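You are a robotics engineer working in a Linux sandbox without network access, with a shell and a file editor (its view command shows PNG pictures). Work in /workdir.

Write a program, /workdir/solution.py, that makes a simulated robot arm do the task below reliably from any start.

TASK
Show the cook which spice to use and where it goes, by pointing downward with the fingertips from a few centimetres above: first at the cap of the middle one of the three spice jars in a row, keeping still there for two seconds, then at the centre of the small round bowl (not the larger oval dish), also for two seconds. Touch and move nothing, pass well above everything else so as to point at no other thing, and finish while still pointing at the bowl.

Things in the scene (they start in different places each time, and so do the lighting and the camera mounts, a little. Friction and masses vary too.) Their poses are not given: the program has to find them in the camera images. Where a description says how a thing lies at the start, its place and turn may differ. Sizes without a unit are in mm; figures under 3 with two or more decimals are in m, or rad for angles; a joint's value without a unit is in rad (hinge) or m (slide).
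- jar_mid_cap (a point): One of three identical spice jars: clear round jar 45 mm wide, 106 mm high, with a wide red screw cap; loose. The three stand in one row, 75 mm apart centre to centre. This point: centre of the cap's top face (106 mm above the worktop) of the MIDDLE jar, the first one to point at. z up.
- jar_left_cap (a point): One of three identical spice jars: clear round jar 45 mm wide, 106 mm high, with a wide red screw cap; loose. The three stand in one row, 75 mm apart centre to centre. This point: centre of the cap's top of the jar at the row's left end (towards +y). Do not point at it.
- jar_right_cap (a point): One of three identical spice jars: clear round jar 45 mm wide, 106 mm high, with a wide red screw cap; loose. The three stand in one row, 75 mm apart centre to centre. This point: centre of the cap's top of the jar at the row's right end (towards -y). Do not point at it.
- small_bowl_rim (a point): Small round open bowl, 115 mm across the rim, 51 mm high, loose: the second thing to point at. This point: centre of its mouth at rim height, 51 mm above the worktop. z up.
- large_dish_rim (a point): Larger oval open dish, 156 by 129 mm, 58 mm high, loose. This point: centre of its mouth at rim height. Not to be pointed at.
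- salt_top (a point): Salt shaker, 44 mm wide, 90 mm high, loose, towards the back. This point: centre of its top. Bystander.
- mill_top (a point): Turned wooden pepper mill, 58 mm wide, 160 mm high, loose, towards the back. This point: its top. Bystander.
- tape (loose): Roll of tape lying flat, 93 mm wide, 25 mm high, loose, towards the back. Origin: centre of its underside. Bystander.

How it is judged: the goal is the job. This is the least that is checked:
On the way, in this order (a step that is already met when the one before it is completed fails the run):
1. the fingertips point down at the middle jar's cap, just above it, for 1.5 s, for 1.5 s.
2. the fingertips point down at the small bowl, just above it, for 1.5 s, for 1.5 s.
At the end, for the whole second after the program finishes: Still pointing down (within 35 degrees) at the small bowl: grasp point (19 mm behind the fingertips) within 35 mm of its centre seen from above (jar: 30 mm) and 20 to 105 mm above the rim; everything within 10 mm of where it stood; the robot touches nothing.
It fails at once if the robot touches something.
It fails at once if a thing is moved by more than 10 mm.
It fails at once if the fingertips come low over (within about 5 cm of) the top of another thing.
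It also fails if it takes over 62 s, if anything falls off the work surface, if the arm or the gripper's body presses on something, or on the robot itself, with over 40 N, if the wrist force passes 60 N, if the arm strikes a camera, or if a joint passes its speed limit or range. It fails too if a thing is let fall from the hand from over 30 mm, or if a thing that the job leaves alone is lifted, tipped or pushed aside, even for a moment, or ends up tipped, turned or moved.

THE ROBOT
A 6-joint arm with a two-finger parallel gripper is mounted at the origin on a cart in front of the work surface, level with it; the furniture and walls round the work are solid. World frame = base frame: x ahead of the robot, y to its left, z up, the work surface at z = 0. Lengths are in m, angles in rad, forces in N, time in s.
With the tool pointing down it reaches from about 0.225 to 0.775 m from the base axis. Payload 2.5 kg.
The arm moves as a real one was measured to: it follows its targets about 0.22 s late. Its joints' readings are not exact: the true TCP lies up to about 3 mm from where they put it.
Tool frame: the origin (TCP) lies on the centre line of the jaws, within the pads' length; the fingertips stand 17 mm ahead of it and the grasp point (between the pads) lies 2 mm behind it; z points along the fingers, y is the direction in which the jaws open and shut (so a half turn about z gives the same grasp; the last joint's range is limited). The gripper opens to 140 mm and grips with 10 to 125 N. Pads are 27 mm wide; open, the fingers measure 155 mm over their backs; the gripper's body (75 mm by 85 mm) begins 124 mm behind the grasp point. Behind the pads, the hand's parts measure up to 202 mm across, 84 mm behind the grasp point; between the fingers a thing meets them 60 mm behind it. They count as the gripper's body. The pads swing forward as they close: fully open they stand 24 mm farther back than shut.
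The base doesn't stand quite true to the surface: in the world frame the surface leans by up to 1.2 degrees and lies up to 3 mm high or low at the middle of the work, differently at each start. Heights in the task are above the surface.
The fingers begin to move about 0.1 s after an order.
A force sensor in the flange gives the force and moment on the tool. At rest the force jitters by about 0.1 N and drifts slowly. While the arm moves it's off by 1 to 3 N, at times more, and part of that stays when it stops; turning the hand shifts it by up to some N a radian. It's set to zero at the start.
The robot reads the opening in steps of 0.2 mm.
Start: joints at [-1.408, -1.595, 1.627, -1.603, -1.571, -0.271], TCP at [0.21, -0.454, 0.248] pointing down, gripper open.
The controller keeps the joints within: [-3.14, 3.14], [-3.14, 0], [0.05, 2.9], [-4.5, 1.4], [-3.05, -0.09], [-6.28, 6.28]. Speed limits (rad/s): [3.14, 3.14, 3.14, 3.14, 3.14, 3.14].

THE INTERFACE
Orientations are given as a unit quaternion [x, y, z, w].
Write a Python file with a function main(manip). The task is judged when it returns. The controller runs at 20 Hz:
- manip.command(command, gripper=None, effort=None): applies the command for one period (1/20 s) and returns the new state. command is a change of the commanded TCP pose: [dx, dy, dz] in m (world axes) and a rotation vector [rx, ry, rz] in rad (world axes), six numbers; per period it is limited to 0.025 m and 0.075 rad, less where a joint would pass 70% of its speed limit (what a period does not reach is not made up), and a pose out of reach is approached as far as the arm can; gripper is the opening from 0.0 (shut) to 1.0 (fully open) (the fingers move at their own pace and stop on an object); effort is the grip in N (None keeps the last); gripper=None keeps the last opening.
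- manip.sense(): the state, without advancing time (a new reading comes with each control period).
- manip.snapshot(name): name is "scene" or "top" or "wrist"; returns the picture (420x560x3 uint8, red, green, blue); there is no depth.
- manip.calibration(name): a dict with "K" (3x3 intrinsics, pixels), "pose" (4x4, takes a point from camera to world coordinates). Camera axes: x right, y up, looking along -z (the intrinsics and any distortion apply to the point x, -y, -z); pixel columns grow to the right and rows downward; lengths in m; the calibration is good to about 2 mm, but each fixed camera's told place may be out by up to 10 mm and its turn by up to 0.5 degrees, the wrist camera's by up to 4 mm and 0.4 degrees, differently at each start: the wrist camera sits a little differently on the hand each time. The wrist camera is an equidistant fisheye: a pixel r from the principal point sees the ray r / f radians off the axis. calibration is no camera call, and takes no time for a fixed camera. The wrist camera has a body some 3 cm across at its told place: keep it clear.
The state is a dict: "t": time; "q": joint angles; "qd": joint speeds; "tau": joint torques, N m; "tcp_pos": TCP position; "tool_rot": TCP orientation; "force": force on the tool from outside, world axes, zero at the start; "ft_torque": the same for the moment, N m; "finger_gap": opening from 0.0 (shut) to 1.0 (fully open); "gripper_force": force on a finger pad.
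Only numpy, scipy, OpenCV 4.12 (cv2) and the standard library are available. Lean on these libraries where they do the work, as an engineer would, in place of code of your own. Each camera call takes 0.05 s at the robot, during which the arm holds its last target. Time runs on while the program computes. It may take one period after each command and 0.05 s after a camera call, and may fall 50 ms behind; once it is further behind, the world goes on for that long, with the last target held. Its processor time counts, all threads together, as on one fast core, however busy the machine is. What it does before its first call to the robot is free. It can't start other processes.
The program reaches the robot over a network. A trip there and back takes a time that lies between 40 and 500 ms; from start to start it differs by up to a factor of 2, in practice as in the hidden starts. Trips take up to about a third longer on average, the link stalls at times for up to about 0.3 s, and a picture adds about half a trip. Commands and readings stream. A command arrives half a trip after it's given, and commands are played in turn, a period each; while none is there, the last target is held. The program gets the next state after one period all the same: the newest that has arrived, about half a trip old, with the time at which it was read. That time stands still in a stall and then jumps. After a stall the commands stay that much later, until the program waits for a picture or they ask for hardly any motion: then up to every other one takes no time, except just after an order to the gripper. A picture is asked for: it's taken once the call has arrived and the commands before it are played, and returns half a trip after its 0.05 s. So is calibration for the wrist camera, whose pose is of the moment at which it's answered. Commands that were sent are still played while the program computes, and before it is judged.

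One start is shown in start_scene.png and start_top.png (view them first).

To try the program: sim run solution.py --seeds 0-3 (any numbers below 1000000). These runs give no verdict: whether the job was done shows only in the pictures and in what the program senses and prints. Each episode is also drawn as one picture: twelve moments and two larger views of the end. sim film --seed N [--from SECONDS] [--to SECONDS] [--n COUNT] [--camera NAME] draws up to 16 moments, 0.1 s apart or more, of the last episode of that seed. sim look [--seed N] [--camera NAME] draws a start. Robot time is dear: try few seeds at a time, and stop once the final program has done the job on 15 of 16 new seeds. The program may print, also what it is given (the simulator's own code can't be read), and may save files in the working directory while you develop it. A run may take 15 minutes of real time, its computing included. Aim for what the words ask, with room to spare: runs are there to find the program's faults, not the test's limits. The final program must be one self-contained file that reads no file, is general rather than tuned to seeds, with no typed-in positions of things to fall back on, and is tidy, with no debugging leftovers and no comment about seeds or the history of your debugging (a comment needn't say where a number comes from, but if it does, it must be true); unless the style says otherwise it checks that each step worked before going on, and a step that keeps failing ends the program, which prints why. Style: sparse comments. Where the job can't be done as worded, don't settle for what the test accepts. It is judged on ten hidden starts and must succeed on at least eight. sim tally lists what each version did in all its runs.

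View /workdir/start_scene.png

View /workdir/start_top.png

```bash
cd /workdir; ls -la; sim --help; sim run --help; sim look --help; sim film --help; nproc; python3 -V
```

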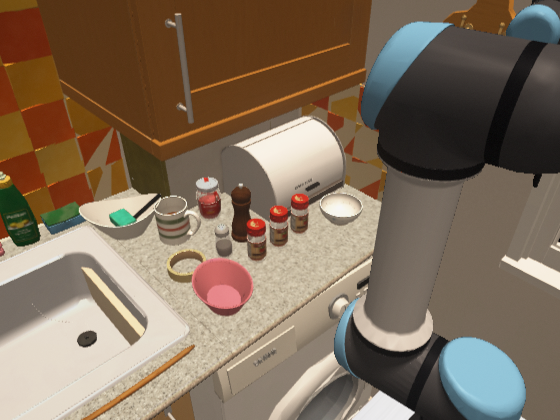

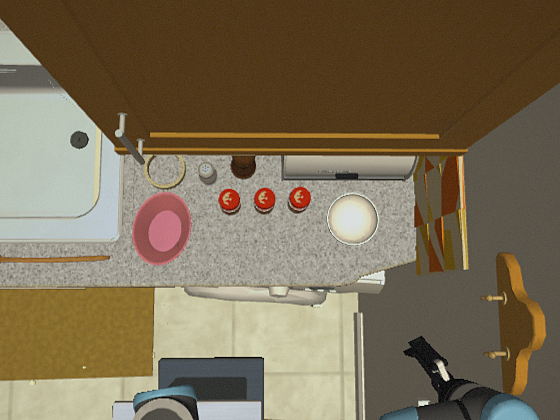

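```text
total 744
drwxr-xr-x  3 agent agent   4096 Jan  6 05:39 .
drwxr-xr-x 23 root  root    4096 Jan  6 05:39 ..
drwxr-xr-x  2 agent agent   4096 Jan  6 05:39 pics
-rw-r--r--  1 agent agent 331839 Jan  1  1970 start_scene.png
-rw-r--r--  1 agent agent 411065 Jan  1  1970 start_top.png
usage: sim [-h] {run,look,film,tally} ...

positional arguments:
  {run,look,film,tally}

options:
  -h, --help            show this help message and exit
usage: sim run [-h] [--seeds SEEDS] [--film] program

positional arguments:
  program

options:
  -h, --help     show this help message and exit
  --seeds SEEDS
  --film
usage: sim look [-h] [--seed SEED] [--camera CAMERA]

options:
  -h, --help       show this help message and exit
  --seed SEED
  --camera CAMERA
usage: sim film [-h] [--seed SEED] [--from START] [--to STOP] [--n N]
                [--camera CAMERA]

options:
  -h, --help       show this help message and exit
  --seed SEED
  --from START
  --to STOP
  --n N
  --camera CAMERA
4
Python 3.13.15
```

```bash
cd /workdir; for s in 1 2 3 4 5 6; do sim look --seed $s --camera top; sim look --seed $s --camera scene; done; sim look --seed 1 --camera wrist; ls pics; sim tally
```

```text
picture: /workdir/pics/look_1.png
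picture: /workdir/pics/look_2.png
picture: /workdir/pics/look_3.png
picture: /workdir/pics/look_4.png
picture: /workdir/pics/look_5.png
picture: /workdir/pics/look_6.png
picture: /workdir/pics/look_7.png
picture: /workdir/pics/look_8.png
picture: /workdir/pics/look_9.png
picture: /workdir/pics/look_10.png
picture: /workdir/pics/look_11.png
picture: /workdir/pics/look_12.png
picture: /workdir/pics/look_13.png
look_1.png
look_10.png
look_11.png
look_12.png
look_13.png
look_2.png
look_3.png
look_4.png
look_5.png
look_6.png
look_7.png
look_8.png
look_9.png
no runs yet
```

```bash
cd /workdir; python3 -c "
import cv2,numpy as np
I=[cv2.imread(f'pics/look_{i}.png') for i in range(1,14)]
print(I[0].shape)
cv2.imwrite('t.png',np.vstack([np.hstack(I[0:6:2]),np.hstack(I[6:12:2])]))
cv2.imwrite('s.png',np.vstack([np.hstack(I[1:6:2]),np.hstack(I[7:12:2])]))
"
```

View /workdir/t.png

View /workdir/s.png

View /workdir/pics/look_13.png

```text
(420, 560, 3)
```

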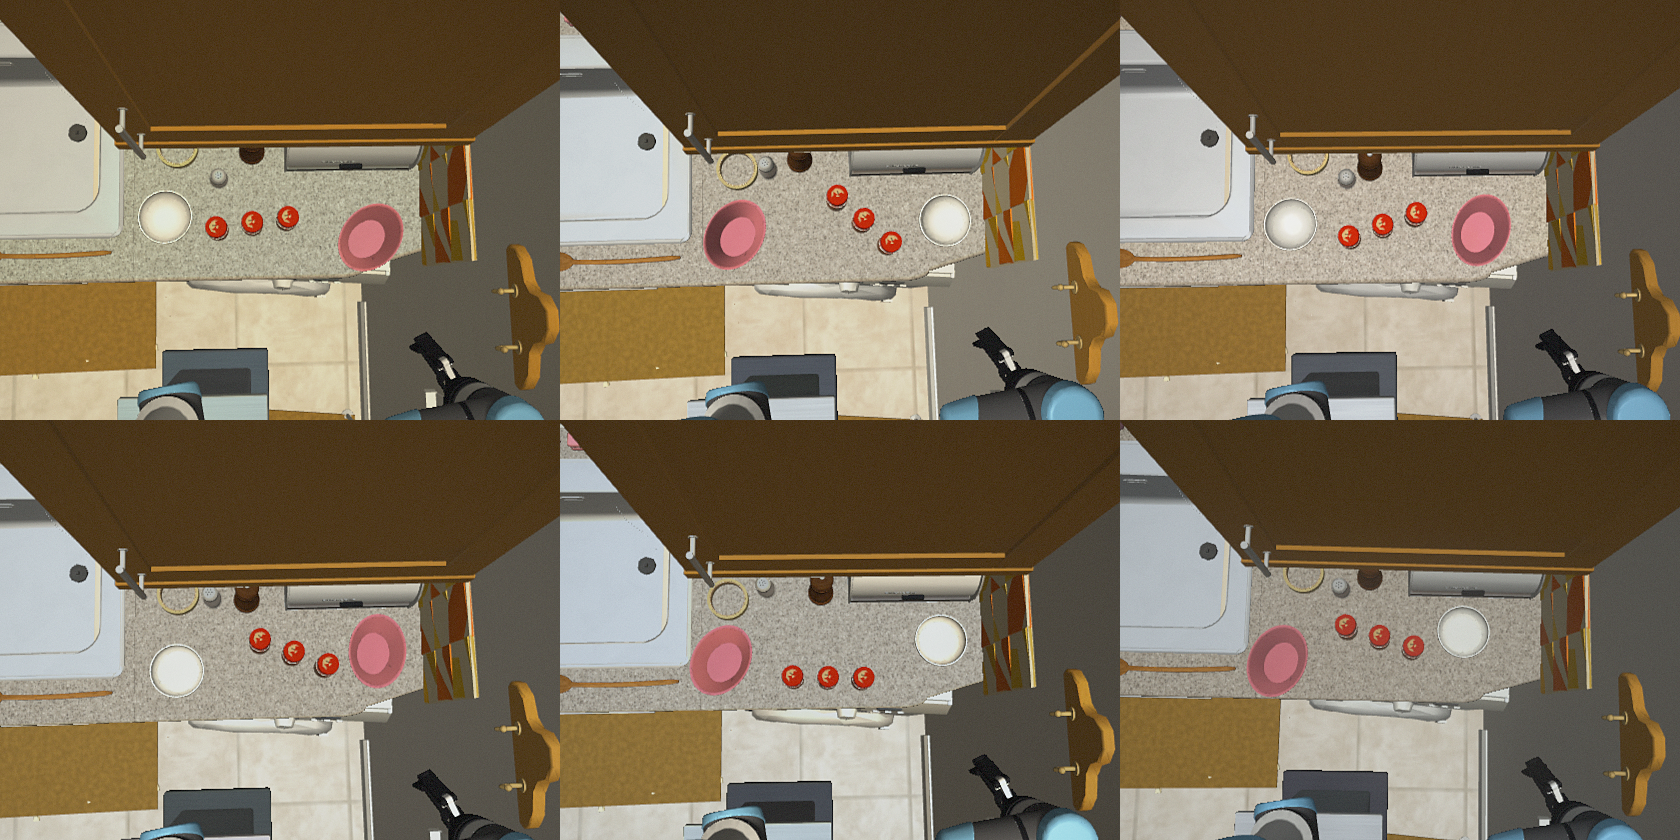

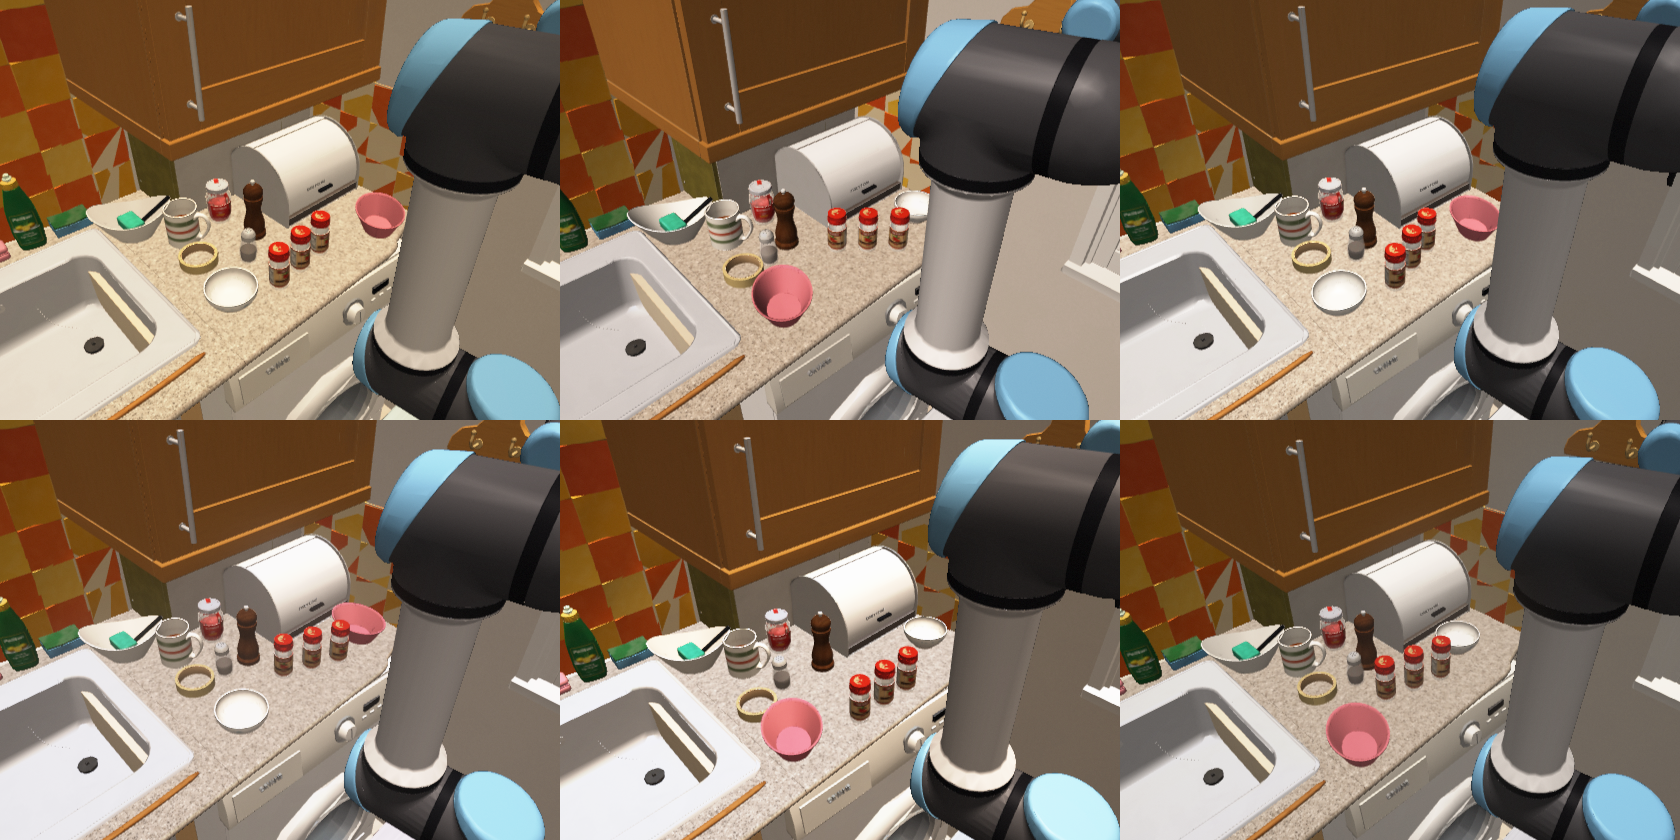

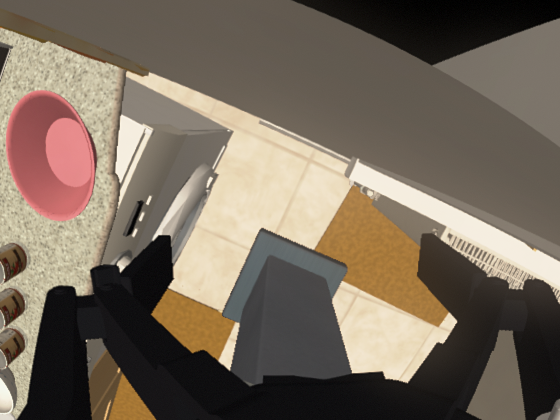

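```bash
cd /workdir; mkdir -p data; cat > probe.py <<'E'
import numpy as np, cv2, pickle, time
def main(m):
    np.set_printoptions(precision=4,suppress=True)
    s=m.sense(); print(s)
    d={'s':s}
    for n in ('top','scene','wrist'):
        d[n]=(m.snapshot(n),m.calibration(n)); print(n,d[n][1], m.sense()['t'])
    for i in range(40):
        s=m.command([0]*6,gripper=0.0)
        if i%4==0: print(s['t'],s['finger_gap'],s['gripper_force'],s['force'])
    d['shut']=(m.snapshot('wrist'),m.calibration('wrist'))
    pickle.dump(d,open('data/p_%d.pkl'%int(abs(d['top'][1]['pose'][0,3])*1e6),'wb'))
E
sim run probe.py --seeds 1-2; ls data
```

```text
seed 1: ran (5.07 s)
  peaks (forces smoothed over 0.04 s; joint_speed as a share of its limit): {'wrist_N': 0.34, 'joint_speed': 0.0}
  printed:
    {'t': 0.0, 'q': array([-1.4083, -1.5945,  1.6272, -1.6035, -1.5708, -0.2713]), 'qd': array([ 0.0001,  0.0001, -0.0009,  0.0003,  0.0008,  0.0004]), 'tau': array([  0.3666, -22.4874, -23.7028,  -2.6468,   0.0386,   0.0075]), 'tcp_pos': array([ 0.2102, -0.4537,  0.2482]), 'tool_rot': array([ 0.8427, -0.5384, -0.    ,  0.    ]), 'force': array([0., 0., 0.]), 'ft_torque': array([0.0065, 0.0044, 0.0025]), 'gripper_force': 0.0, 'finger_gap': 0.9997499999999999}
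    top {'K': array([[640.7943,   0.    , 274.6786],
           [  0.    , 640.7943, 202.1566],
           [  0.    ,   0.    ,   1.    ]]), 'pose': array([[-0.0185,  0.9938, -0.1094,  0.4019],
           [-0.9994, -0.0153,  0.0302, -0.1281],
           [ 0.0283,  0.1099,  0.9935,  1.4123],
           [ 0.    ,  0.    ,  0.    ,  1.    ]])} 0.2417
    scene {'K': array([[459.1668,   0.    , 285.4174],
           [  0.    , 459.1668, 210.1656],
           [  0.    ,   0.    ,   1.    ]]), 'pose': array([[-0.6827,  0.4381, -0.5847, -0.0332],
           [-0.7306, -0.4029,  0.5512,  0.4358],
           [ 0.0059,  0.8036,  0.5952,  0.7428],
           [ 0.    ,  0.    ,  0.    ,  1.    ]])} 0.5583
    wrist {'K': array([[384.9909,   0.    , 275.5435],
           [  0.    , 384.9909, 207.2144],
           [  0.    ,   0.    ,   1.    ]]), 'pose': array([[-0.9077,  0.4106,  0.0867,  0.2513],
           [-0.4197, -0.888 , -0.1878, -0.5092],
           [-0.0002, -0.2068,  0.9784,  0.455 ],
           [ 0.    ,  0.    ,  0.    ,  1.    ]])} 1.1167
    1.1583 0.9997499999999999 0.0 [-0.2659 -0.0004  0.0426]
    1.3583 0.9997499999999999 0.0 [-0.0945  0.0054 -0.2062]
    1.5667 0.7218571428571428 0.0 [-0.0245 -0.1138 -0.4647]
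    1.7667 0.36424999999999996 0.0 [ 0.1438  0.0226 -0.046 ]
    1.9667 0.012178571428571427 0.0 [-0.1539  0.1027  0.1025]
    2.1583 0.0 0.0 [-0.0882 -0.1813 -0.0259]
    2.3667 0.0 0.0 [ 0.1274 -0.1088 -0.1235]
    2.5667 0.0 0.0 [-0.2603  0.1217 -0.1224]
    2.7583 0.0 0.0 [-0.1554 -0.0619  0.0902]
    2.9583 0.0 0.0 [-0.28    0.0671  0.1423]
seed 2: ran (4.65 s)
  peaks (forces smoothed over 0.04 s; joint_speed as a share of its limit): {'wrist_N': 0.33, 'joint_speed': 0.0}
  printed:
    {'t': 0.0, 'q': array([-1.4083, -1.5945,  1.6272, -1.6035, -1.5708, -0.2713]), 'qd': array([-0.0002, -0.0004,  0.0006,  0.0001,  0.0006, -0.0006]), 'tau': array([ -0.3292, -21.9982, -23.7382,  -2.6702,  -0.0121,  -0.0058]), 'tcp_pos': array([ 0.2102, -0.4537,  0.2482]), 'tool_rot': array([ 0.8427, -0.5384, -0.    ,  0.    ]), 'force': array([0., 0., 0.]), 'ft_torque': array([-0.0001,  0.001 ,  0.0007]), 'gripper_force': 0.0, 'finger_gap': 0.9997499999999999}
    top {'K': array([[640.7943,   0.    , 274.6786],
           [  0.    , 640.7943, 202.1566],
           [  0.    ,   0.    ,   1.    ]]), 'pose': array([[-0.0299,  0.988 , -0.1513,  0.3633],
           [-0.9995, -0.0291,  0.0072, -0.1591],
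           [ 0.0027,  0.1514,  0.9885,  1.4418],
           [ 0.    ,  0.    ,  0.    ,  1.    ]])} 0.1917
    scene {'K': array([[459.1668,   0.    , 285.4174],
           [  0.    , 459.1668, 210.1656],
           [  0.    ,   0.    ,   1.    ]]), 'pose': array([[-0.6916,  0.4236, -0.5851, -0.0719],
           [-0.7222, -0.4206,  0.5491,  0.408 ],
           [-0.0135,  0.8023,  0.5968,  0.7446],
           [ 0.    ,  0.    ,  0.    ,  1.    ]])} 0.4583
    wrist {'K': array([[384.9909,   0.    , 275.5435],
           [  0.    , 384.9909, 207.2144],
           [  0.    ,   0.    ,   1.    ]]), 'pose': array([[-0.9077,  0.4106,  0.0867,  0.2513],
           [-0.4197, -0.888 , -0.1878, -0.5092],
           [-0.0002, -0.2068,  0.9784,  0.455 ],
           [ 0.    ,  0.    ,  0.    ,  1.    ]])} 0.8583
    0.9 0.9997499999999999 0.0 [-0.158   0.2607  0.2099]
    1.1083 0.9931071428571427 0.0 [ 0.1248 -0.191  -0.0888]
    1.2917 0.6764642857142856 0.0 [-0.0392 -0.0816  0.0033]
    1.5 0.3044642857142857 0.0 [ 0.183  -0.2141 -0.1137]
    1.7083 0.001107142857142857 0.0 [-0.2967 -0.0817  0.1204]
    1.9083 0.0 0.0 [-0.2379  0.095   0.0646]
    2.1083 0.0 0.0 [ 0.0522 -0.3065 -0.0726]
    2.3083 0.0 0.0 [-0.1142 -0.3768  0.3598]
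    2.5083 0.0 0.0 [-0.0064  0.0567  0.1365]
    2.7083 0.0 0.0 [-0.1005  0.1305 -0.0307]
seed 1 drawn, picture: /workdir/pics/film_2_1.png
seed 2 drawn, picture: /workdir/pics/film_2_2.png
2 run
p_363251.pkl
p_401912.pkl
```

```bash
cd /workdir; python3 -c "
import cv2,numpy as np,pickle
d=pickle.load(open('data/p_401912.pkl','rb'))
for n in ('top','scene'):
  cv2.imwrite(n+'.png',cv2.resize(d[n][0][...,::-1],None,fx=3,fy=3,interpolation=cv2.INTER_CUBIC))
cv2.imwrite('w.png',d['shut'][0][...,::-1])
"
```

View /workdir/top.png

View /workdir/scene.png

View /workdir/pics/film_2_1.png

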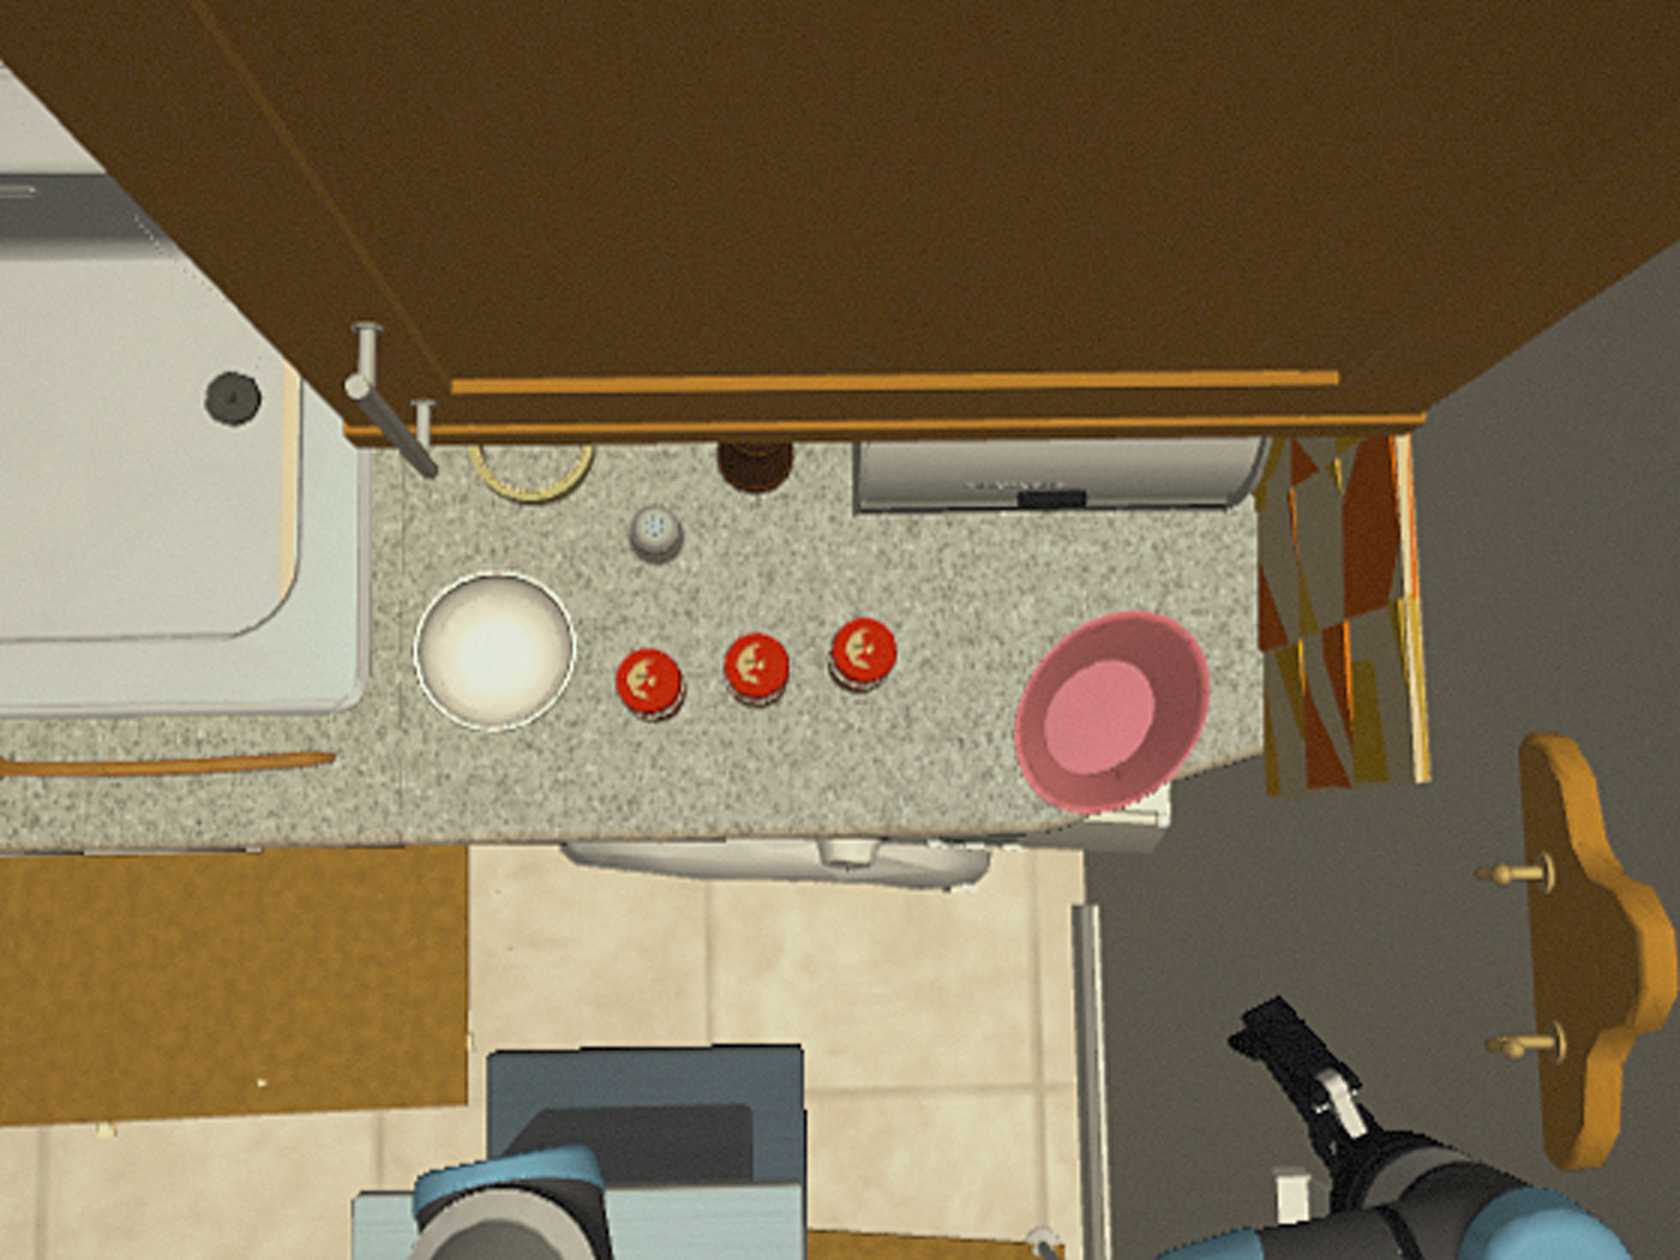

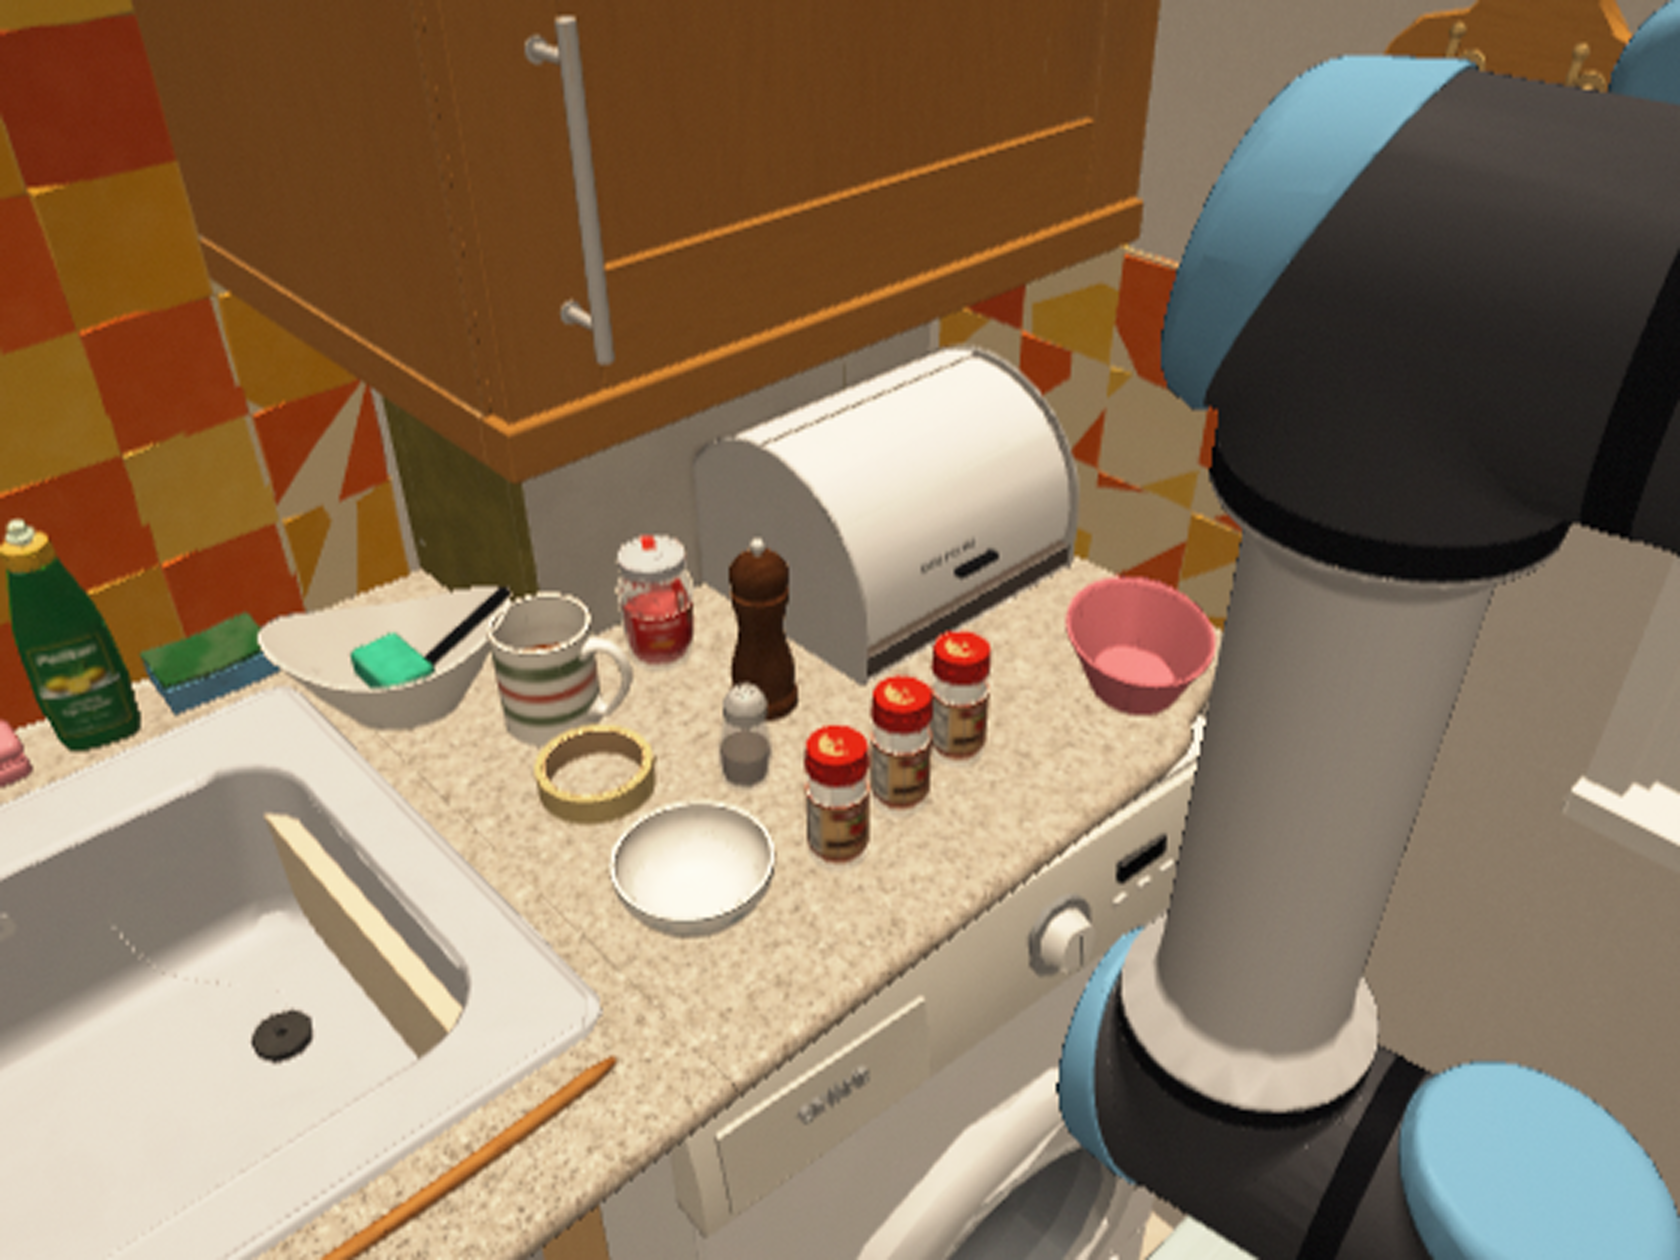

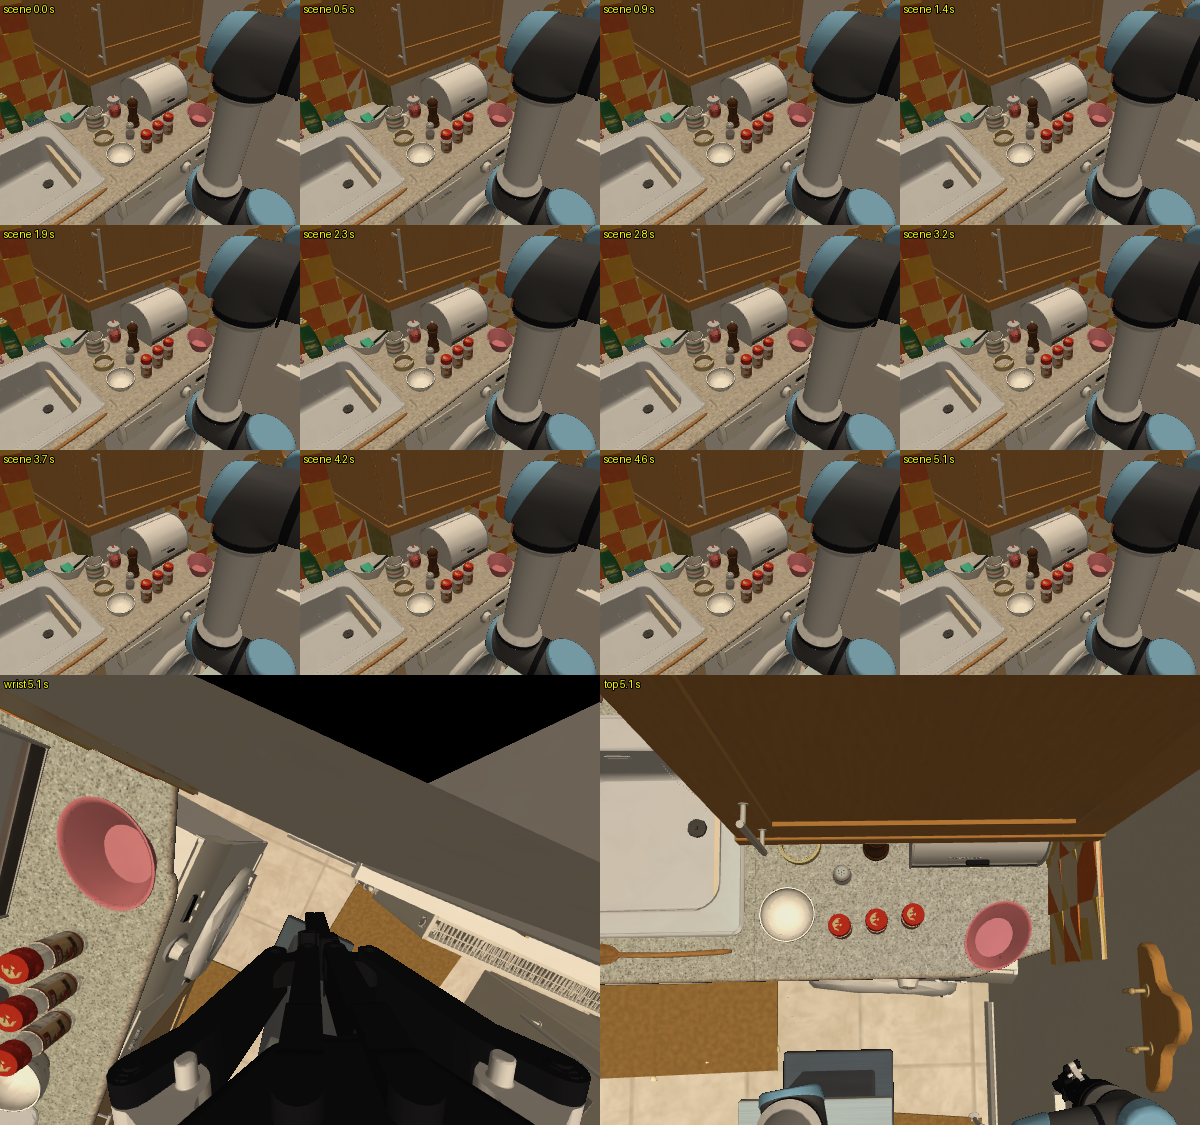

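```bash
cd /workdir; cat > tri.py <<'E'
import cv2,numpy as np,pickle
from scipy.spatial.transform import Rotation as R
np.set_printoptions(precision=3,suppress=True)
d=pickle.load(open('data/p_401912.pkl','rb'))
def ray(n,p):
    c=d[n][1];K=c['K'];T=c['pose'];u,v=(np.array(p)+.5)/3-.5
    r=T[:3,:3]@[(u-K[0,2])/K[0,0],-(v-K[1,2])/K[1,1],-1];return T[:3,3],r/np.linalg.norm(r)
def tri(a,b):
    o,r=ray('top',a);p,s=ray('scene',b)
    t=np.linalg.lstsq(np.c_[r,-s],p-o,rcond=None)[0]
    return (o+t[0]*r+p+t[1]*s)/2,round(np.linalg.norm(o+t[0]*r-p-t[1]*s),4)
def pl(a,ax,val):
    o,r=ray('top',a);return o+r*(val-o[ax])/r[ax]
for n,a,b in [('cupL',(345,432),(510,432)),('cupR',(1425,418),(1142,203)),('handle top',(357,386),(567,20)),('handle bot',(432,472),(605,360)),('panel l',(452,386),(607,268)),('panel r',(1338,377),(1092,121)),('bin',(856,514),(866,682)),('capL',(648,680),(836,742)),('capM',(756,664),(902,692)),('capR',(864,649),(962,646)),('bowl',(495,651),(693,862)),('hook',(1490,873),(1458,35)),('hook2',(1510,1047),(1582,52)),('drain',(233,398),(282,1035))]:
    print(n,*tri(a,b))
print('wall',pl((1258,520),2,0),pl((1262,750),2,0),'edge',pl((700,835),2,0))
for p in [(1520,750),(1545,1150),(1678,960),(1550,872),(1430,780)]: print(p,pl(p,1,-.6))
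s=d['s'];Rt=R.from_quat(s['tool_rot']).as_matrix();print(Rt)
T=d['wrist'][1]['pose'];print(Rt.T@(T[:3,3]-s['tcp_pos']),Rt.T@T[:3,:3])
E
python3 tri.py
```

```text
cupL [0.617 0.101 0.363] 0.0045
cupR [ 0.622 -0.501  0.354] 0.0021
handle top [0.593 0.048 0.581] 0.0047
handle bot [0.589 0.048 0.401] 0.0007
panel l [0.622 0.026 0.441] 0.0129
panel r [ 0.627 -0.429  0.432] 0.0006
bin [ 0.625 -0.195  0.015] 0.0003
capL [ 0.498 -0.047  0.116] 0.0016
capM [ 0.507 -0.12   0.115] 0.0012
capR [ 0.517 -0.193  0.114] 0.0017
bowl [0.524 0.064 0.057] 0.0007
hook [ 0.373 -0.456  0.534] 0.0021
hook2 [ 0.296 -0.459  0.538] 0.0046
drain [ 0.75   0.302 -0.136] 0.0032
wall [ 0.618 -0.496  0.   ] [ 0.447 -0.492  0.   ] edge [ 0.392 -0.077  0.   ]
(1520, 750) [ 0.437 -0.6    0.214]
(1545, 1150) [ 0.192 -0.6    0.217]
(1678, 960) [ 0.321 -0.6    0.409]
(1550, 872) [ 0.362 -0.6    0.249]
(1430, 780) [ 0.422 -0.6    0.045]
[[ 0.42  -0.907 -0.   ]
 [-0.907 -0.42  -0.   ]
 [ 0.     0.    -1.   ]]
[ 0.068 -0.014 -0.207] [[-0.001  0.978  0.207]
 [ 1.     0.001  0.   ]
 [ 0.     0.207 -0.978]]
```

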